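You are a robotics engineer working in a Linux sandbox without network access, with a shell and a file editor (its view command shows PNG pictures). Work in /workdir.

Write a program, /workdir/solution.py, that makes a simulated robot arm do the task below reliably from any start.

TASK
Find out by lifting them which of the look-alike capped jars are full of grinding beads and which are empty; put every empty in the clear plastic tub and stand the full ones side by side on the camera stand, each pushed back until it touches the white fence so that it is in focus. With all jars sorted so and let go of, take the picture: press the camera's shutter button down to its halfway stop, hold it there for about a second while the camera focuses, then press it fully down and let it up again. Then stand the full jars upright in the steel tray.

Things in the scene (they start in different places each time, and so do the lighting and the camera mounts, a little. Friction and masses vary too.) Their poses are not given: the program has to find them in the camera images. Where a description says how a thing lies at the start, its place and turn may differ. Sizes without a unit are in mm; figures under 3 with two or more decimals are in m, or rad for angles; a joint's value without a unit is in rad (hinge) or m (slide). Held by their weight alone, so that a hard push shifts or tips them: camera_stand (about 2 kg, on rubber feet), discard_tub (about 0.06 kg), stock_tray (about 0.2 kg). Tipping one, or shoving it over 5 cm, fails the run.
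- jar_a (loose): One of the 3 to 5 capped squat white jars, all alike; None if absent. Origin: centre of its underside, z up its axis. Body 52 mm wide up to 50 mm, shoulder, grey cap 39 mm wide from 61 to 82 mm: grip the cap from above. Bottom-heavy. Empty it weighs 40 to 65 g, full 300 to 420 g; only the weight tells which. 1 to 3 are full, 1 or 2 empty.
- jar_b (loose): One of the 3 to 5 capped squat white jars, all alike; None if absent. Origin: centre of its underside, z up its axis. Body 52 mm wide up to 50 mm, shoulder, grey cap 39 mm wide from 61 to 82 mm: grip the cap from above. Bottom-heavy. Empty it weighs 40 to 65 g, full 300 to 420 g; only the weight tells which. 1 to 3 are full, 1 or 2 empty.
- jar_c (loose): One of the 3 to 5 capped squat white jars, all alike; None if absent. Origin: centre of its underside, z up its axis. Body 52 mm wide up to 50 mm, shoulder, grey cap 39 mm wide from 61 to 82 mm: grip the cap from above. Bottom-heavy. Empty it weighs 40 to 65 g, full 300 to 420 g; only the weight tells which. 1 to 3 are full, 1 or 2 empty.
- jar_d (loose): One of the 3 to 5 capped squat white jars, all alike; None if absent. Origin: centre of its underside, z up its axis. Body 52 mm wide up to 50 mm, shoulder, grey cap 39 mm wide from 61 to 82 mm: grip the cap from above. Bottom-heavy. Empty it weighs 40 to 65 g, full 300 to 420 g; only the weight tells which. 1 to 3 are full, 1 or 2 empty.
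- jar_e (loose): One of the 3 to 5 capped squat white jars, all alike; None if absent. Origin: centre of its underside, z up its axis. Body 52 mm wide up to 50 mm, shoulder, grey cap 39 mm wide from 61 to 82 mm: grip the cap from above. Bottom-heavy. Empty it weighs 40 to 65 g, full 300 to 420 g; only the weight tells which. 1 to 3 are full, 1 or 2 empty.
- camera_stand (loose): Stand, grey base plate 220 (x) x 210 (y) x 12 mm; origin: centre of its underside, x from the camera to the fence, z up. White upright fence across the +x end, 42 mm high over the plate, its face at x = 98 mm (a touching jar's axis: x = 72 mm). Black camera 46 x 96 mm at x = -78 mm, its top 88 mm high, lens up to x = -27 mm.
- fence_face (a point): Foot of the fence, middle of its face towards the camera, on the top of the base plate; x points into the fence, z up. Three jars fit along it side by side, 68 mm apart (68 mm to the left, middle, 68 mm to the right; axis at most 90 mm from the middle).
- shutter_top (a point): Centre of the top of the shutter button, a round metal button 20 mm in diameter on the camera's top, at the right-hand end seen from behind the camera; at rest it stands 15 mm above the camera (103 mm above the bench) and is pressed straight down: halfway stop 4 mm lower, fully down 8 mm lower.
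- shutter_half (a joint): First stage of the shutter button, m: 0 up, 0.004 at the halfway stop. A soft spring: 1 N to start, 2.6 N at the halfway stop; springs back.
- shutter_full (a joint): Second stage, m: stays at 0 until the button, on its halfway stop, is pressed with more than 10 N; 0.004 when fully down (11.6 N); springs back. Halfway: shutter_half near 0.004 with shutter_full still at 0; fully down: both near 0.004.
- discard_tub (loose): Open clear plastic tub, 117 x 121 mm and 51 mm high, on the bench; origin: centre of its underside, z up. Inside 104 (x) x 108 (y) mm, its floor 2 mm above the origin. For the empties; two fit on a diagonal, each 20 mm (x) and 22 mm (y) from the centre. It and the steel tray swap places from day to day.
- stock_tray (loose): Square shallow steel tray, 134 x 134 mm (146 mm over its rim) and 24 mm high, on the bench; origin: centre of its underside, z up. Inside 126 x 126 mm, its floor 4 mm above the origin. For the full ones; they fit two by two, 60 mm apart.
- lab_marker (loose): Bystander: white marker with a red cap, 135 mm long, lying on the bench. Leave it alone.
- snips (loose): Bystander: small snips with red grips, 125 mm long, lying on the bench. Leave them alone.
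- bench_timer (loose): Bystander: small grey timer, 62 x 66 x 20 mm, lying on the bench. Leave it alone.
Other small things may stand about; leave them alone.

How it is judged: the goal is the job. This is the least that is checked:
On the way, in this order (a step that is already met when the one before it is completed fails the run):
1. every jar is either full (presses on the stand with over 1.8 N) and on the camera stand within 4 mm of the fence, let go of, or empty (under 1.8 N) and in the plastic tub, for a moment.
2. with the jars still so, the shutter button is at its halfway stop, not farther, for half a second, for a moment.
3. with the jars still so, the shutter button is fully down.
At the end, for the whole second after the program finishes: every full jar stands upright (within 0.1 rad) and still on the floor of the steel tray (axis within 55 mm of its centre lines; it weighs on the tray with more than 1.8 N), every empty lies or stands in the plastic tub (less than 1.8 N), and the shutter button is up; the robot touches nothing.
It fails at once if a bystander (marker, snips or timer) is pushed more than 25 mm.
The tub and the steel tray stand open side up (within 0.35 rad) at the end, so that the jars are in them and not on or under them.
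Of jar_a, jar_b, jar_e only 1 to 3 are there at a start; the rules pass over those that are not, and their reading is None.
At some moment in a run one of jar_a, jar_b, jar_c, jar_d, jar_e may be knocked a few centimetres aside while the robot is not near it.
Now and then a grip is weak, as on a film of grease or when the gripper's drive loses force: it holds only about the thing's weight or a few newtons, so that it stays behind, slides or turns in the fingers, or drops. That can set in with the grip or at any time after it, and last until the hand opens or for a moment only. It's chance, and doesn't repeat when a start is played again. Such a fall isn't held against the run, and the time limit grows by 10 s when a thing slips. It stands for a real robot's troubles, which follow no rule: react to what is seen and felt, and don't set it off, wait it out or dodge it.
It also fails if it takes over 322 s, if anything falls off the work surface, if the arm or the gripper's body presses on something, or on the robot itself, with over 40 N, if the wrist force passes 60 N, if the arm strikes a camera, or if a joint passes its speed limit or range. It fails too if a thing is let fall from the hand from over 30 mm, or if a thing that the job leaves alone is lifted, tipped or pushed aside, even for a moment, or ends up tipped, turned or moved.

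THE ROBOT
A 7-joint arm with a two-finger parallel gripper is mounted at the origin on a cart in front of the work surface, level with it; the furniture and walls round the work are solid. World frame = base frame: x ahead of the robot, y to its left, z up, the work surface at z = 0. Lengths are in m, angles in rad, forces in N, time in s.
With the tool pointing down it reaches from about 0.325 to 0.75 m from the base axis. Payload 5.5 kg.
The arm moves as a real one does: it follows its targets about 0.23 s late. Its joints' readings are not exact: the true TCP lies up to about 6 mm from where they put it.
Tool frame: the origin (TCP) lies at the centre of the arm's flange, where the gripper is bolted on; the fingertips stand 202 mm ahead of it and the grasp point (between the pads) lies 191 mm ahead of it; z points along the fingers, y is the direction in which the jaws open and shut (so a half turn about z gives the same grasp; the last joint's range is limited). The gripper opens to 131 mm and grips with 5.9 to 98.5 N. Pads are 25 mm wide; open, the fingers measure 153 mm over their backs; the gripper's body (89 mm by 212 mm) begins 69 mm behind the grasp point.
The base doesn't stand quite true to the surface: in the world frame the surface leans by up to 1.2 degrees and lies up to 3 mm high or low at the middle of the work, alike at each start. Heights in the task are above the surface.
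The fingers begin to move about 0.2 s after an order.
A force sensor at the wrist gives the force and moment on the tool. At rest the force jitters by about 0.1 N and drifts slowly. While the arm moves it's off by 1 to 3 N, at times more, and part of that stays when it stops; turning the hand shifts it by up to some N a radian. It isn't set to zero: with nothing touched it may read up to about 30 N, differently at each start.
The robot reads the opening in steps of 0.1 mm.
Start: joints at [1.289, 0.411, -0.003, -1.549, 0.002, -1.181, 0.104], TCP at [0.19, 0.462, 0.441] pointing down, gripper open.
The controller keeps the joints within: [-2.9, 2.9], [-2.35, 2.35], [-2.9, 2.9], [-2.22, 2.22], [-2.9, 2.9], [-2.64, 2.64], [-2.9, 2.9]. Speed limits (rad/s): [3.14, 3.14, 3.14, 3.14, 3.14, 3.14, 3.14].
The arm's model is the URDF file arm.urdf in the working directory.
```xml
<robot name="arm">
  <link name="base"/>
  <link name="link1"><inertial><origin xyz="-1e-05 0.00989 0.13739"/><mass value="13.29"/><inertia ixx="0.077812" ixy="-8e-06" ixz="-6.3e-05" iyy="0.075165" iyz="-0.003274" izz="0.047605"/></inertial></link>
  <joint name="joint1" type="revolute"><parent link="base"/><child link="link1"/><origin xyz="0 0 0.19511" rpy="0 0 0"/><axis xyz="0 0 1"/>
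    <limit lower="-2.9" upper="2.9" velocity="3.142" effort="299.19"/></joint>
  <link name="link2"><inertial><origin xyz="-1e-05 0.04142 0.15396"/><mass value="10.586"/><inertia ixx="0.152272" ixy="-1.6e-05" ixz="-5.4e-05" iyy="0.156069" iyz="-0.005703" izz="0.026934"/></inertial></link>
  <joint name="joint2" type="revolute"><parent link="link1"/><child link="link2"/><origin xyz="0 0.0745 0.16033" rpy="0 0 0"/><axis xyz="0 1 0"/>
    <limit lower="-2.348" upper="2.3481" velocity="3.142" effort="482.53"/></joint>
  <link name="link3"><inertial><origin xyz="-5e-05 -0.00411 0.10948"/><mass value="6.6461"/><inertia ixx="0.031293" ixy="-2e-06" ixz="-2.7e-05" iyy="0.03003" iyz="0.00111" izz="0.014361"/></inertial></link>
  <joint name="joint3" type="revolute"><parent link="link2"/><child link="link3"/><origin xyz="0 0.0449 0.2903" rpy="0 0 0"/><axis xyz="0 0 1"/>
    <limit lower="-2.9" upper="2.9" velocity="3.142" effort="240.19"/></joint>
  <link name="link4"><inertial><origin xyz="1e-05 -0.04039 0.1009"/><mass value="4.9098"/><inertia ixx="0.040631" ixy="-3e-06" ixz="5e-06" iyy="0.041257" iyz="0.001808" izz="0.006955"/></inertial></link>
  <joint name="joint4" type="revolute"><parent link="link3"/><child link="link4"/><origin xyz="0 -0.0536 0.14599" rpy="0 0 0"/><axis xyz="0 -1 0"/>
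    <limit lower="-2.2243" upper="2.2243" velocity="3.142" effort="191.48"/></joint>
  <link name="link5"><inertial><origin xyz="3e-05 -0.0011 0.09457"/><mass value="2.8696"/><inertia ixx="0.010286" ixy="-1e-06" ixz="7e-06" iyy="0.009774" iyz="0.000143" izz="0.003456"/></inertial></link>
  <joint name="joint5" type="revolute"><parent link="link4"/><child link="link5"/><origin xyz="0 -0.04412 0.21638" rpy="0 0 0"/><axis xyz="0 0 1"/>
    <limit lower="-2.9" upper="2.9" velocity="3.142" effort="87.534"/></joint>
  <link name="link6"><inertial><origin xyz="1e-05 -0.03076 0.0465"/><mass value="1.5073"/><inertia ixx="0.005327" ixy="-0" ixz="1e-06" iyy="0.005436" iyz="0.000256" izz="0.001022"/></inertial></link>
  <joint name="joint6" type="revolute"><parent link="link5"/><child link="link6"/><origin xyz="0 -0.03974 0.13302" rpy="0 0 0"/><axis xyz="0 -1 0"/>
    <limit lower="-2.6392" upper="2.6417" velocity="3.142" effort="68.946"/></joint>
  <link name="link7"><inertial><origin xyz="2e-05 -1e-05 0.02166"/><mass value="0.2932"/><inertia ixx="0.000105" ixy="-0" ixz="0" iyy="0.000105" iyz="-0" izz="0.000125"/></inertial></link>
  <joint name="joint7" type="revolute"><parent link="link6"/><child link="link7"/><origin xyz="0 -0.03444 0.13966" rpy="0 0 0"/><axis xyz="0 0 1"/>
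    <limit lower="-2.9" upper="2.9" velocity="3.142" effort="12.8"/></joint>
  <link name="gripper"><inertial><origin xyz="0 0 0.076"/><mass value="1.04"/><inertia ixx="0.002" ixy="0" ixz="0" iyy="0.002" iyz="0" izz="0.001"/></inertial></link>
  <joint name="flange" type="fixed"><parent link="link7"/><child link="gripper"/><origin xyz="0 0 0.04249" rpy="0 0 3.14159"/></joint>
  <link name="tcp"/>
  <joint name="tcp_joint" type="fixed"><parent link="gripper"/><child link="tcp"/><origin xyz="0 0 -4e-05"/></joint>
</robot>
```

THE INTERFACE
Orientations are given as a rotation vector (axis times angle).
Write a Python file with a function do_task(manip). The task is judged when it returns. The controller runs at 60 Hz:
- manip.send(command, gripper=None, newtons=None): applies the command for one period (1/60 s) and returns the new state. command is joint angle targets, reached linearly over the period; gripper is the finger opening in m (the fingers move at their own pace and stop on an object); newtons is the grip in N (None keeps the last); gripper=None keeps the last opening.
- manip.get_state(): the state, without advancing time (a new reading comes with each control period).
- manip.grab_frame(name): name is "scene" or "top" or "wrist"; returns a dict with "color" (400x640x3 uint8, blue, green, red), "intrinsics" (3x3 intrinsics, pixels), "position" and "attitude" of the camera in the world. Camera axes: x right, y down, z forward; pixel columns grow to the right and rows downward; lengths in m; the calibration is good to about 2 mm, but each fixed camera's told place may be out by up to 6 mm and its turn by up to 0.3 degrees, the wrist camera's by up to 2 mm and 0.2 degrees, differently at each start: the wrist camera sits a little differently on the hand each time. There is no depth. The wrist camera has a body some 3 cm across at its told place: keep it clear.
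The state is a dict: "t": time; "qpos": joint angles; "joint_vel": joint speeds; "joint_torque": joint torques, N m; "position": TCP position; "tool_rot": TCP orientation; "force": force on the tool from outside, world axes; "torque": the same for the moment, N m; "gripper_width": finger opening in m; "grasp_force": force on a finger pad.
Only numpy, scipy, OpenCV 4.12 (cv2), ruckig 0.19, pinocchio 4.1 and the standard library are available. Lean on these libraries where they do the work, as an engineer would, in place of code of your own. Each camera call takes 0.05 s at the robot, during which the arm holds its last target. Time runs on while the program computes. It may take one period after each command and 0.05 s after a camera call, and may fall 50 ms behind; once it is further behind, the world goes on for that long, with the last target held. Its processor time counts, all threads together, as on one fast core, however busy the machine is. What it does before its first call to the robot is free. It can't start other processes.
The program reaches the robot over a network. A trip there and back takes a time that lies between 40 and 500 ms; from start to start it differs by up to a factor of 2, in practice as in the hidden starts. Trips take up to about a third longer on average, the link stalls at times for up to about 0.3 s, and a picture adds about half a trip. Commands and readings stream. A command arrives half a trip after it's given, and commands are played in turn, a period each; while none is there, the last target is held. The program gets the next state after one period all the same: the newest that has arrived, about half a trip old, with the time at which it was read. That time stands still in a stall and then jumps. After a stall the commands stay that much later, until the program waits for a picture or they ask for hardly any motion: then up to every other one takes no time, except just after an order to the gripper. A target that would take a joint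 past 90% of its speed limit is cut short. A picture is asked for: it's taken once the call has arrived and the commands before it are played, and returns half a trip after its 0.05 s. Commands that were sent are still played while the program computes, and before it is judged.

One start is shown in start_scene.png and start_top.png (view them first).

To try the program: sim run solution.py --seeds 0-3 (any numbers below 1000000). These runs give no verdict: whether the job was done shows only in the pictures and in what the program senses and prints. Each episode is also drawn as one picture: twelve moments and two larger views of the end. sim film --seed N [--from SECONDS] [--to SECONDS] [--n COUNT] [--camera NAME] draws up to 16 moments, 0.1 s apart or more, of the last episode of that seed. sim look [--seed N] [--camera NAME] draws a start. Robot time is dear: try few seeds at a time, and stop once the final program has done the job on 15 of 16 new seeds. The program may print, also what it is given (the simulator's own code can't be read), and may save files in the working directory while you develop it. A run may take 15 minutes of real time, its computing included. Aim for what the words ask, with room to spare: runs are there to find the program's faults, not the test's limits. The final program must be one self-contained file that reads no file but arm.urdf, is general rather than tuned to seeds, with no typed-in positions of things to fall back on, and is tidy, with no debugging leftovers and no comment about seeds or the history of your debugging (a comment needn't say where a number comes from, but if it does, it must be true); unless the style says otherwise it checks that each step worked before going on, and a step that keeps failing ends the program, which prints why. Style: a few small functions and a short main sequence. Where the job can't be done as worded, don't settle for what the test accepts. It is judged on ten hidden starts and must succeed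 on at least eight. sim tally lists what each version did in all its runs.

View /workdir/start_scene.png

View /workdir/start_top.png

```bash
cd /workdir; ls -la; sim --help; nproc; python3 --version; cat arm.urdf | head -5
```

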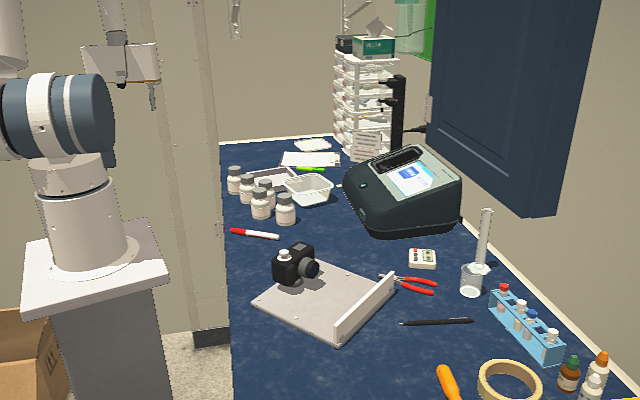

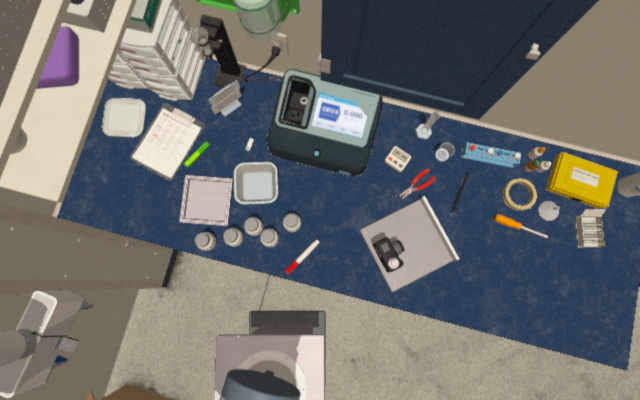

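```text
total 804
drwxr-xr-x  3 agent agent   4096 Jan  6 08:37 .
drwxr-xr-x 23 root  root    4096 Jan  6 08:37 ..
-rw-r--r--  1 agent agent   3504 Jan  1  1970 arm.urdf
drwxr-xr-x  2 agent agent   4096 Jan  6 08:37 pics
-rw-r--r--  1 agent agent 385854 Jan  1  1970 start_scene.png
-rw-r--r--  1 agent agent 416080 Jan  1  1970 start_top.png
usage: sim [-h] {run,look,film,tally} ...

positional arguments:
  {run,look,film,tally}

options:
  -h, --help            show this help message and exit
4
Python 3.13.15
<robot name="arm">
  <link name="base"/>
  <link name="link1"><inertial><origin xyz="-1e-05 0.00989 0.13739"/><mass value="13.29"/><inertia ixx="0.077812" ixy="-8e-06" ixz="-6.3e-05" iyy="0.075165" iyz="-0.003274" izz="0.047605"/></inertial></link>
  <joint name="joint1" type="revolute"><parent link="base"/><child link="link1"/><origin xyz="0 0 0.19511" rpy="0 0 0"/><axis xyz="0 0 1"/>
    <limit lower="-2.9" upper="2.9" velocity="3.142" effort="299.19"/></joint>
```

```bash
cd /workdir; for c in run look film tally; do sim $c --help; done; ls pics; for s in 1 2 3; do sim look --seed $s; done
```

```text
usage: sim run [-h] [--seeds SEEDS] [--film] program

positional arguments:
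  program

options:
  -h, --help     show this help message and exit
  --seeds SEEDS
  --film
usage: sim look [-h] [--seed SEED] [--camera CAMERA]

options:
  -h, --help       show this help message and exit
  --seed SEED
  --camera CAMERA
usage: sim film [-h] [--seed SEED] [--from START] [--to STOP] [--n N]
                [--camera CAMERA]

options:
  -h, --help       show this help message and exit
  --seed SEED
  --from START
  --to STOP
  --n N
  --camera CAMERA
usage: sim tally [-h] [program]

positional arguments:
  program

options:
  -h, --help  show this help message and exit
picture: /workdir/pics/look_1.png
picture: /workdir/pics/look_2.png
picture: /workdir/pics/look_3.png
```

View /workdir/pics/look_1.png

View /workdir/pics/look_2.png

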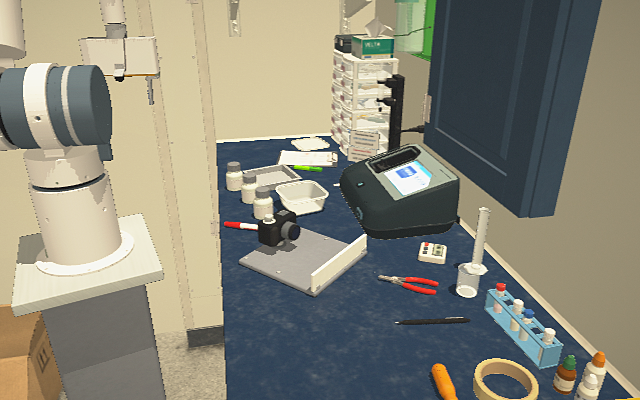

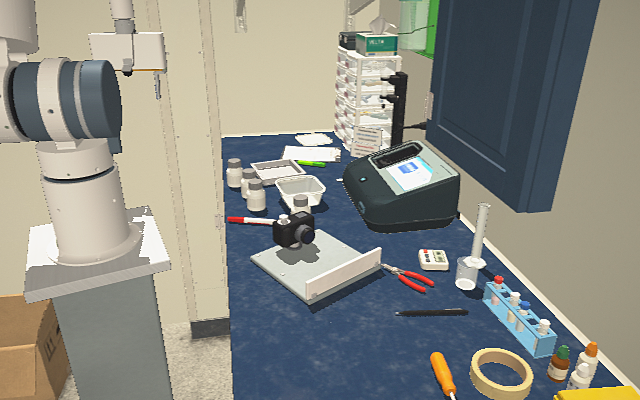

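```bash
cd /workdir; mkdir -p dev; for s in $(seq 0 15); do sim look --seed $s --camera top; done; ls pics; sim look --seed 0 --camera wrist
```

```text
picture: /workdir/pics/look_4.png
picture: /workdir/pics/look_5.png
picture: /workdir/pics/look_6.png
picture: /workdir/pics/look_7.png
picture: /workdir/pics/look_8.png
picture: /workdir/pics/look_9.png
picture: /workdir/pics/look_10.png
picture: /workdir/pics/look_11.png
picture: /workdir/pics/look_12.png
picture: /workdir/pics/look_13.png
picture: /workdir/pics/look_14.png
picture: /workdir/pics/look_15.png
picture: /workdir/pics/look_16.png
picture: /workdir/pics/look_17.png
picture: /workdir/pics/look_18.png
picture: /workdir/pics/look_19.png
look_1.png
look_10.png
look_11.png
look_12.png
look_13.png
look_14.png
look_15.png
look_16.png
look_17.png
look_18.png
look_19.png
look_2.png
look_3.png
look_4.png
look_5.png
look_6.png
look_7.png
look_8.png
look_9.png
picture: /workdir/pics/look_20.png
```

```bash
cd /workdir; python3 -c "
import cv2,numpy as np
ims=[cv2.imread(f'pics/look_{i}.png') for i in range(4,20)]
print(ims[0].shape)
c=[cv2.resize(i[130:330,150:500],None,fx=1.4,fy=1.4,interpolation=cv2.INTER_CUBIC) for i in ims]
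cv2.imwrite('dev/m.png',np.vstack([np.hstack(c[k*4:k*4+4]) for k in range(4)]))"
```

View /workdir/dev/m.png

View /workdir/pics/look_20.png

```text
(400, 640, 3)
```

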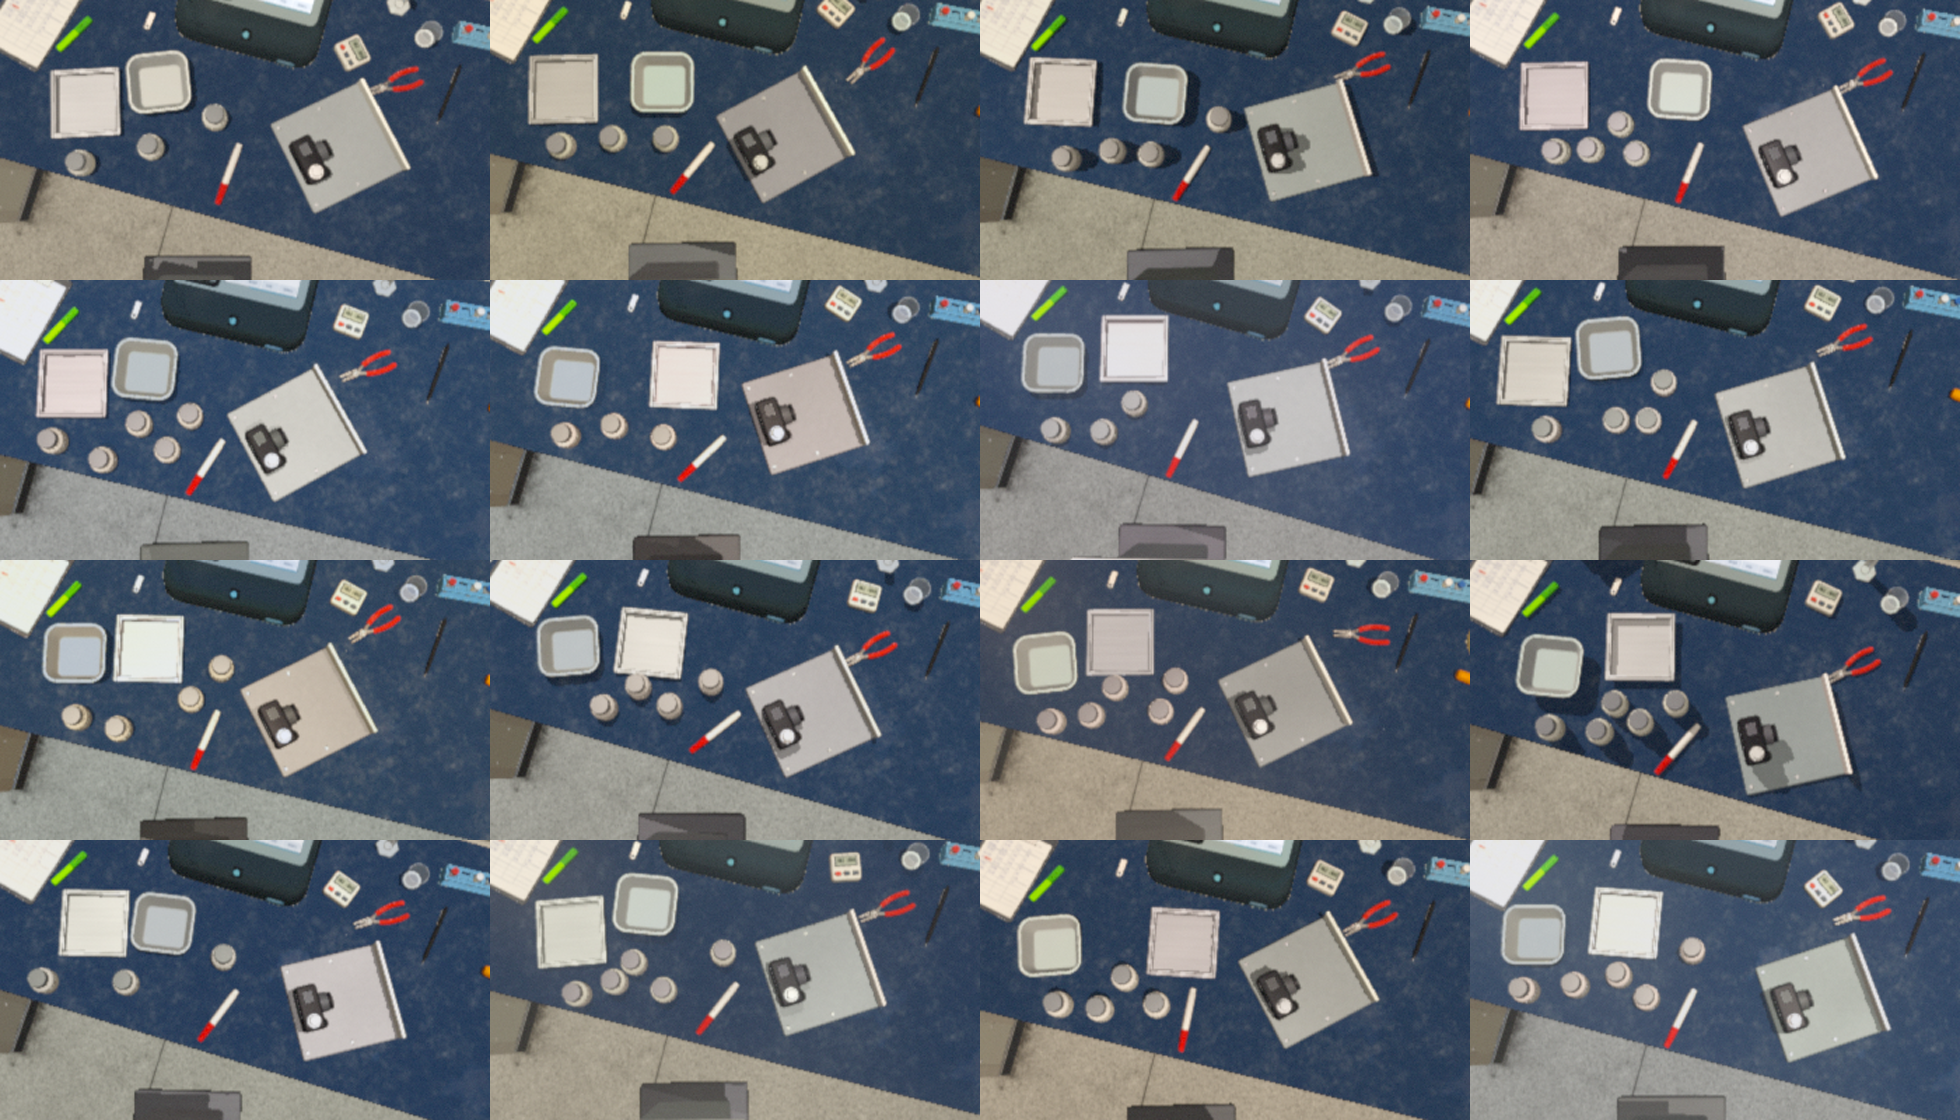

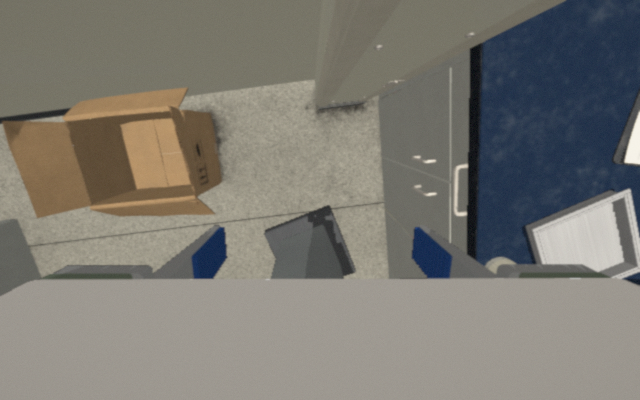

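```bash
cd /workdir; cat > dev/p0.py <<'E'
import pickle, numpy as np
from scipy.spatial.transform import Rotation as R
def do_task(m):
    np.set_printoptions(precision=4,suppress=True)
    s=m.get_state(); print(s)
    fr={}
    for n in ('top','scene','wrist'):
        f=m.grab_frame(n); fr[n]=f
        print(n,{k:v for k,v in f.items() if k!='color'}, m.get_state()['t'])
    Rt=R.from_rotvec(s['tool_rot']); f=fr['wrist']
    print(Rt.as_matrix()); print(Rt.inv().apply(f['position']-s['position']), (Rt.inv()*R.from_rotvec(f['attitude'])).as_matrix())
    pickle.dump((s,fr),open('dev/p0.pkl','wb'))
E
sim run dev/p0.py --seeds 0; ls dev pics
```

```text
seed 0: ran (1.78 s)
  peaks (forces smoothed over 0.04 s; joint_speed as a share of its limit): {'wrist_N': 0.13, 'joint_speed': 0.0}
  printed:
    {'t': 0.0, 'qpos': array([ 1.2887,  0.4115, -0.0021, -1.5492,  0.0028, -1.1811,  0.1039]), 'joint_vel': array([-0.0011, -0.0012, -0.0012,  0.001 ,  0.001 ,  0.0026, -0.0001]), 'joint_torque': array([ -0.2797, -83.8741,  -5.075 ,  29.8552,  -1.9201,  -0.0475,
             0.0562]), 'position': array([0.1892, 0.4628, 0.4403]), 'tool_rot': array([-2.6079, -1.7496,  0.002 ]), 'force': array([ 2.2165,  4.0365, -6.7469]), 'torque': array([ 0.0963, -0.1286, -0.0472]), 'grasp_force': 0.0, 'gripper_width': 0.131072}
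    top {'intrinsics': array([[458.8608,   0.    , 317.3256],
           [  0.    , 458.8608, 197.8753],
           [  0.    ,   0.    ,   1.    ]]), 'position': array([ 0.3338, -0.1254,  1.3848]), 'attitude': array([-2.1326,  2.1279, -0.1764])} 0.1167
    scene {'intrinsics': array([[482.426 ,   0.    , 318.8495],
           [  0.    , 482.426 , 194.4861],
           [  0.    ,   0.    ,   1.    ]]), 'position': array([ 0.0393, -1.1688,  0.5959]), 'attitude': array([-1.9404,  0.4839, -0.2638])} 0.2667
    wrist {'intrinsics': array([[275.6502,   0.    , 312.2185],
           [  0.    , 275.6502, 201.5377],
           [  0.    ,   0.    ,   1.    ]]), 'position': array([0.2131, 0.5326, 0.4201]), 'attitude': array([ 2.8424, -0.5582, -0.0704])} 0.45
    [[ 0.3792  0.9253 -0.0017]
     [ 0.9253 -0.3792  0.0003]
     [-0.0004 -0.0017 -1.    ]]
    [ 0.0736 -0.0043  0.0202] [[ 0.0011 -0.9693 -0.2459]
     [ 1.      0.0007  0.0015]
     [-0.0012 -0.2459  0.9693]]
1 run
dev:
m.png
p0.pkl
p0.py

pics:
look_1.png
look_10.png
look_11.png
look_12.png
look_13.png
look_14.png
look_15.png
look_16.png
look_17.png
look_18.png
look_19.png
look_2.png
look_20.png
look_3.png
look_4.png
look_5.png
look_6.png
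look_7.png
look_8.png
look_9.png
```

```bash
cd /workdir; cat > dev/o.py <<'E'
import pickle, numpy as np, cv2
from scipy.spatial.transform import Rotation as R
s,fr=pickle.load(open('dev/p0.pkl','rb'))
def proj(f,P):
    c=R.from_rotvec(f['attitude']).inv().apply(P-f['position']); u=c@f['intrinsics'].T; return u[:,:2]/u[:,2:]
f=fr['top']
ys=np.arange(0.6,-0.7,-0.001); xs=np.arange(1.0,0.1,-0.001)
X,Y=np.meshgrid(xs,ys,indexing='ij')
uv=proj(f,np.stack([X.ravel(),Y.ravel(),0*X.ravel()],1)).reshape(*X.shape,2).astype('f4')
o=cv2.remap(f['color'],uv,None,cv2.INTER_CUBIC)
for i in range(0,900,100): cv2.line(o,(0,i),(1300,i),(0,255,255),1); cv2.putText(o,f'{1-i/1000:.1f}',(0,i+12),0,.4,(0,255,255))
for i in range(0,1300,100): cv2.line(o,(i,0),(i,900),(0,255,255),1); cv2.putText(o,f'{.6-i/1000:.1f}',(i,890),0,.4,(0,255,255))
cv2.imwrite('dev/m.png',o)
E
python3 dev/o.py
```

View /workdir/dev/m.png

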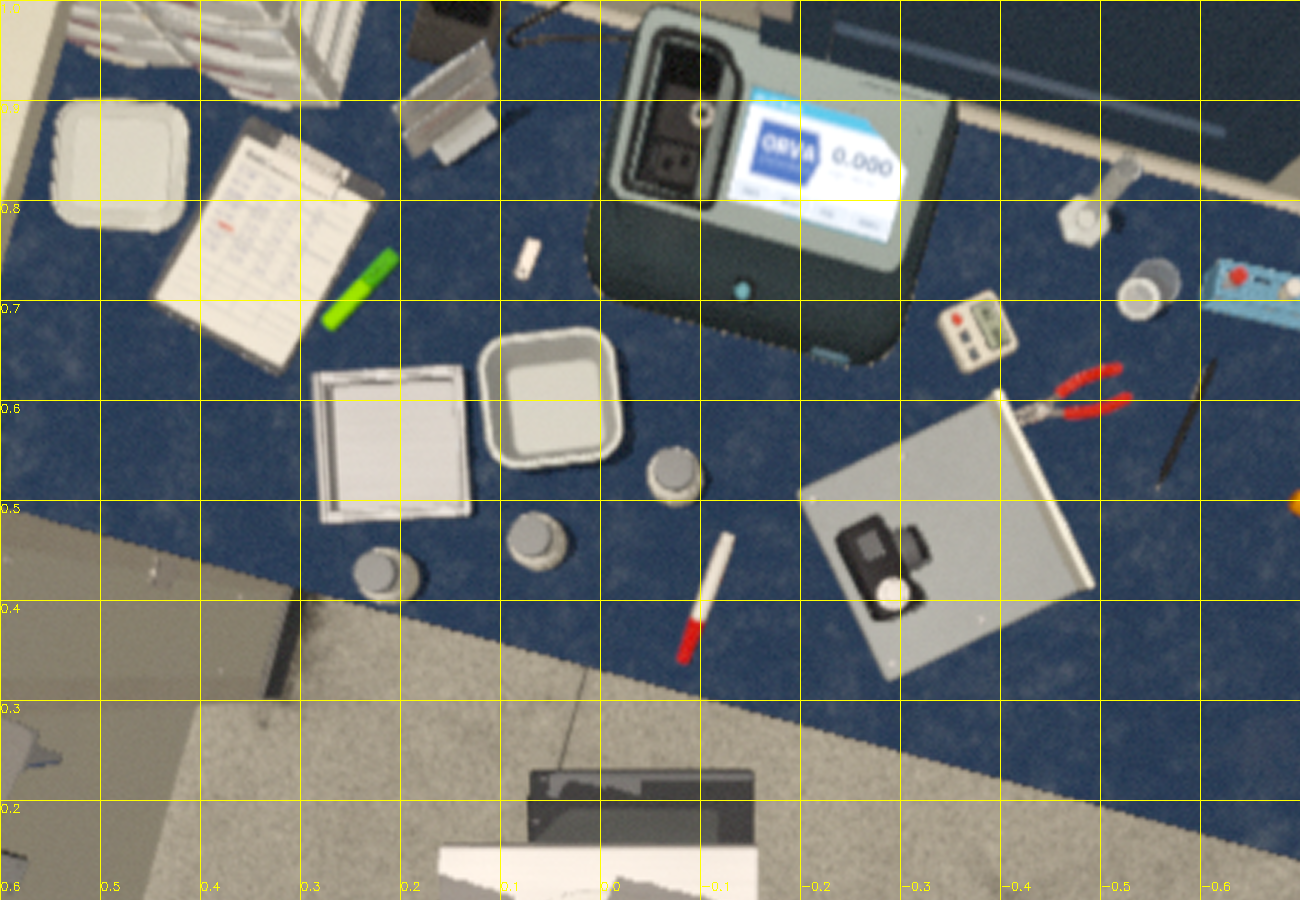

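```bash
cd /workdir; cat > dev/arm.py <<'E'
import numpy as np, cv2, pinocchio as pin, ruckig
from scipy.spatial.transform import Rotation
DT=1/60; TIP=0.202
def down(yaw):
    return Rotation.from_euler('xz',[np.pi,yaw]).as_matrix()
class Arm:
    def __init__(self,m):
        self.m=m; self.model=pin.buildModelFromUrdf('arm.urdf'); self.data=self.model.createData(); self.tcp=self.model.getFrameId('tcp')
        self.state=m.get_state(); self.q=self.state['qpos'].copy()
        pin.framesForwardKinematics(self.model,self.data,self.q); T=self.data.oMf[self.tcp]
        self.pose=np.r_[T.translation+TIP*T.rotation[:,2],np.arctan2(T.rotation[1,0],T.rotation[0,0])]
        self.log=[]
    def ik(self,pose):
        R=down(pose[3]); p=pose[:3]-TIP*R[:,2]; q=self.q.copy(); fr=[0,1,3,4,5,6]
        for _ in range(10):
            J=pin.computeFrameJacobian(self.model,self.data,q,self.tcp,pin.LOCAL_WORLD_ALIGNED)
            pin.framesForwardKinematics(self.model,self.data,q); T=self.data.oMf[self.tcp]
            e=np.r_[p-T.translation,pin.log3(R@T.rotation.T)]
            if np.abs(e).max()<1e-6: break
            q[fr]+=np.linalg.solve(J[:,fr],e)
        return q
    def step(self,**k):
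        s=self.state=self.m.send(self.q,**k)
        tip=s['position']+TIP*Rotation.from_rotvec(s['tool_rot']).as_matrix()[:,2]
        self.log.append(np.r_[s['t'],self.pose,tip,s['force'],s['torque'],s['gripper_width'],s['grasp_force'],s['joint_torque']])
    def move(self,goal,v=0.3,a=0.8):
        goal=np.array(goal,float)
        i=ruckig.InputParameter(4); i.current_position=list(self.pose); i.target_position=list(goal)
        i.max_velocity=[v]*3+[1.5]; i.max_acceleration=[a]*3+[4]; i.max_jerk=[a*6]*3+[20]; i.synchronization=ruckig.Synchronization.Phase
        tr=ruckig.Trajectory(4); ruckig.Ruckig(4).calculate(i,tr)
        for t in np.arange(DT,tr.duration+DT,DT):
            self.pose=np.array(tr.at_time(min(t,tr.duration))[0]); self.q=self.ik(self.pose); self.step()
    def wait(self,T,**k):
        self.step(**k)
        for _ in range(int(T*60)): self.step()
E
cat > dev/p1b.py <<'E'
import pickle,time
def do_task(m):
    a=Arm(m); fr=[]
    fr.append((m.get_state(),{n:m.grab_frame(n) for n in('top','scene')}))
    for p in [(0.40,0.2,0.22,0),(0.45,0.1,0.22,0),(0.45,-0.05,0.22,0),(0.52,-0.079,0.11,0),(0.52,-0.079,0.11,1.57),(0.52,-0.079,0.11,-1.57),(0.52,-0.079,0.16,-1.57),(0.42,-0.3,0.22,-1.1),(0.40,-0.28,0.13,-1.1),(0.48,-0.40,0.14,-1.1)]:
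        a.move(p); a.wait(1.2); fr.append((a.state,{n:m.grab_frame(n) for n in('wrist','top','scene')}))
    pickle.dump((fr,np.array(a.log)),open('dev/p1.pkl','wb'))
E
cat dev/arm.py dev/p1b.py > dev/p1.py; sim run dev/p1.py --seeds 0
python3 - <<'E'
import pickle,cv2,numpy as np
fr,log=pickle.load(open('dev/p1.pkl','rb'))
w=[f[1]['wrist']['color'] for f in fr[1:]]+[fr[4][1]['top']['color'],fr[-1][1]['scene']['color']]
cv2.imwrite('dev/m.png',np.vstack([np.hstack(w[k*3:k*3+3]) for k in range(4)]))
E
python3 -c "import matplotlib"
```

View /workdir/dev/m.png

```text
seed 0: ran (31.39 s)
  peaks (forces smoothed over 0.04 s; joint_speed as a share of its limit): {'wrist_N': 2.17, 'joint_speed': 0.48}
seed 0 drawn, picture: /workdir/pics/film_2_0.png
1 run
Traceback (most recent call last):
  File "<string>", line 1, in <module>
    import matplotlib
ModuleNotFoundError: No module named 'matplotlib'
```

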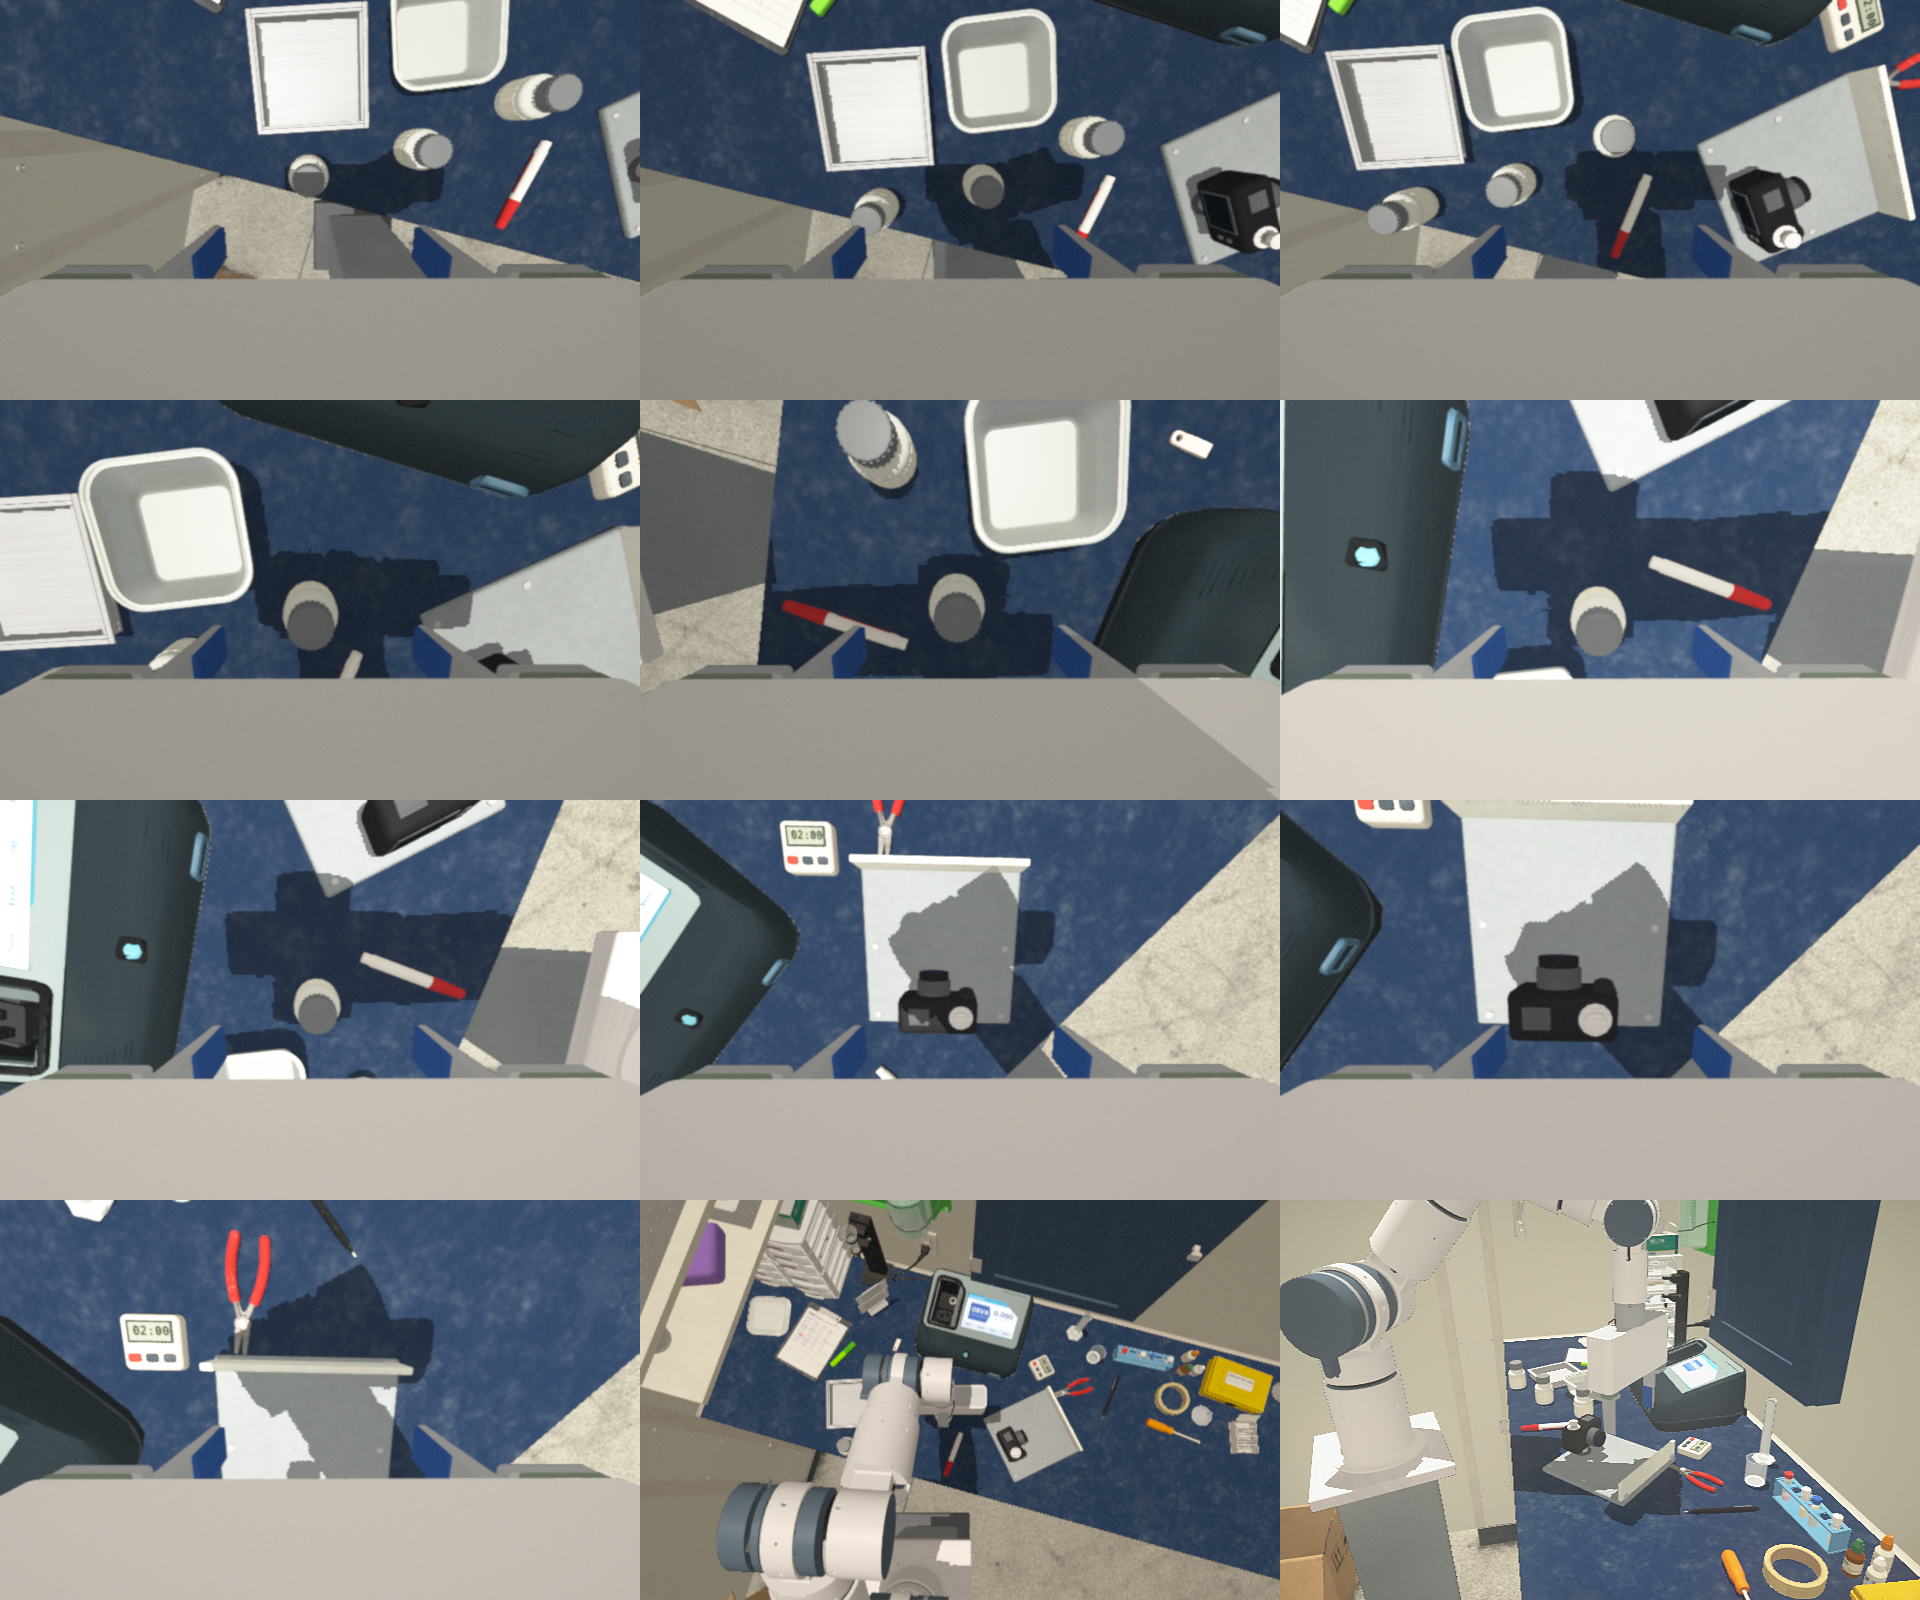

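```bash
cd /workdir; cat > dev/plot.py <<'E'
import cv2,numpy as np
def plot(t,panels,fn='dev/plot.png',W=1500,H=220):
    out=[]
    for name,Y in panels:
        Y=np.asarray(Y); Y=Y.reshape(len(Y),-1); im=np.full((H,W,3),255,np.uint8); lo,hi=Y.min(),Y.max()+1e-9
        for g in np.linspace(lo,hi,6):
            y=int(H-10-(g-lo)/(hi-lo)*(H-20)); cv2.line(im,(60,y),(W,y),(220,)*3); cv2.putText(im,f'{g:.4g}',(0,y+4),0,.4,(0,0,0))
        for g in np.linspace(t.min(),t.max(),11):
            x=int(60+(g-t.min())/np.ptp(t)*(W-70)); cv2.line(im,(x,0),(x,H),(220,)*3); cv2.putText(im,f'{g:.4g}',(x-15,H-1),0,.4,(0,0,0))
        for k in range(Y.shape[1]):
            p=np.c_[60+(t-t.min())/np.ptp(t)*(W-70),H-10-(Y[:,k]-lo)/(hi-lo)*(H-20)].astype(np.int32)
            cv2.polylines(im,[p],False,[(0,0,255),(0,160,0),(255,0,0),(0,0,0)][k%4])
        cv2.putText(im,name,(70,20),0,.6,(0,0,0)); out.append(im)
    cv2.imwrite(fn,np.vstack(out))
E
python3 - <<'E'
import pickle,cv2,numpy as np,sys
sys.path.insert(0,'dev'); from plot import plot
from scipy.spatial.transform import Rotation as R
np.set_printoptions(precision=4,suppress=True,linewidth=150)
fr,L=pickle.load(open('dev/p1.pkl','rb'))
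plot(L[:,0],[('pose',L[:,1:5]),('err mm',np.clip(1000*(L[:,5:8]-L[:,1:4]),-3,3)),('F',L[:,8:11]-L[0,8:11]),('M',L[:,11:14]-L[0,11:14])])
for s,f in fr[1:]:
    f=f['wrist'];Rt=R.from_rotvec(s['tool_rot'])
    print(Rt.inv().apply(f['position']-s['position']), (Rt.inv()*R.from_rotvec(f['attitude'])).as_rotvec())
z=lambda i,x,y:cv2.resize(fr[i][1]['wrist']['color'][y-60:y+60,x-60:x+60],None,fx=4,fy=4,interpolation=cv2.INTER_CUBIC)
cv2.imwrite('dev/m.png',np.vstack([np.hstack([z(4,310,215),z(6,318,220),z(5,235,60),z(3,335,135)]),np.hstack([z(9,305,210),z(8,380,70),z(1,308,175),z(1,540,95)])]))
# cabinet corners
def ray(f,u): 
    d=R.from_rotvec(f['attitude']).apply(np.linalg.solve(f['intrinsics'],[*u,1]));return f['position'],d/np.linalg.norm(d)
def tri(rs):
    A=sum(np.eye(3)-np.outer(d,d) for p,d in rs);b=sum((np.eye(3)-np.outer(d,d))@p for p,d in rs);return np.linalg.solve(A,b)
f=fr[0][1]; cv2.imwrite('dev/m2.png',cv2.resize(np.hstack([f['top']['color'],f['scene']['color']]),None,fx=1.5,fy=1.5))
E
```

View /workdir/dev/m.png

View /workdir/dev/plot.png

View /workdir/dev/m2.png

```text
[ 0.0736 -0.0043  0.0203] [-0.1962 -0.1941  1.561 ]
[ 0.0736 -0.0043  0.0203] [-0.1962 -0.1941  1.5609]
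[ 0.0736 -0.0043  0.0203] [-0.1962 -0.1941  1.561 ]
[ 0.0736 -0.0043  0.0203] [-0.1962 -0.1941  1.561 ]
[ 0.0736 -0.0043  0.0203] [-0.1961 -0.194   1.561 ]
[ 0.0736 -0.0043  0.0203] [-0.1962 -0.1941  1.561 ]
[ 0.0736 -0.0044  0.0203] [-0.1962 -0.1941  1.5609]
[ 0.0736 -0.0043  0.0206] [-0.1967 -0.1942  1.561 ]
[ 0.0736 -0.0043  0.0203] [-0.1962 -0.1941  1.561 ]
[ 0.0736 -0.0043  0.0203] [-0.1962 -0.1941  1.561 ]
```

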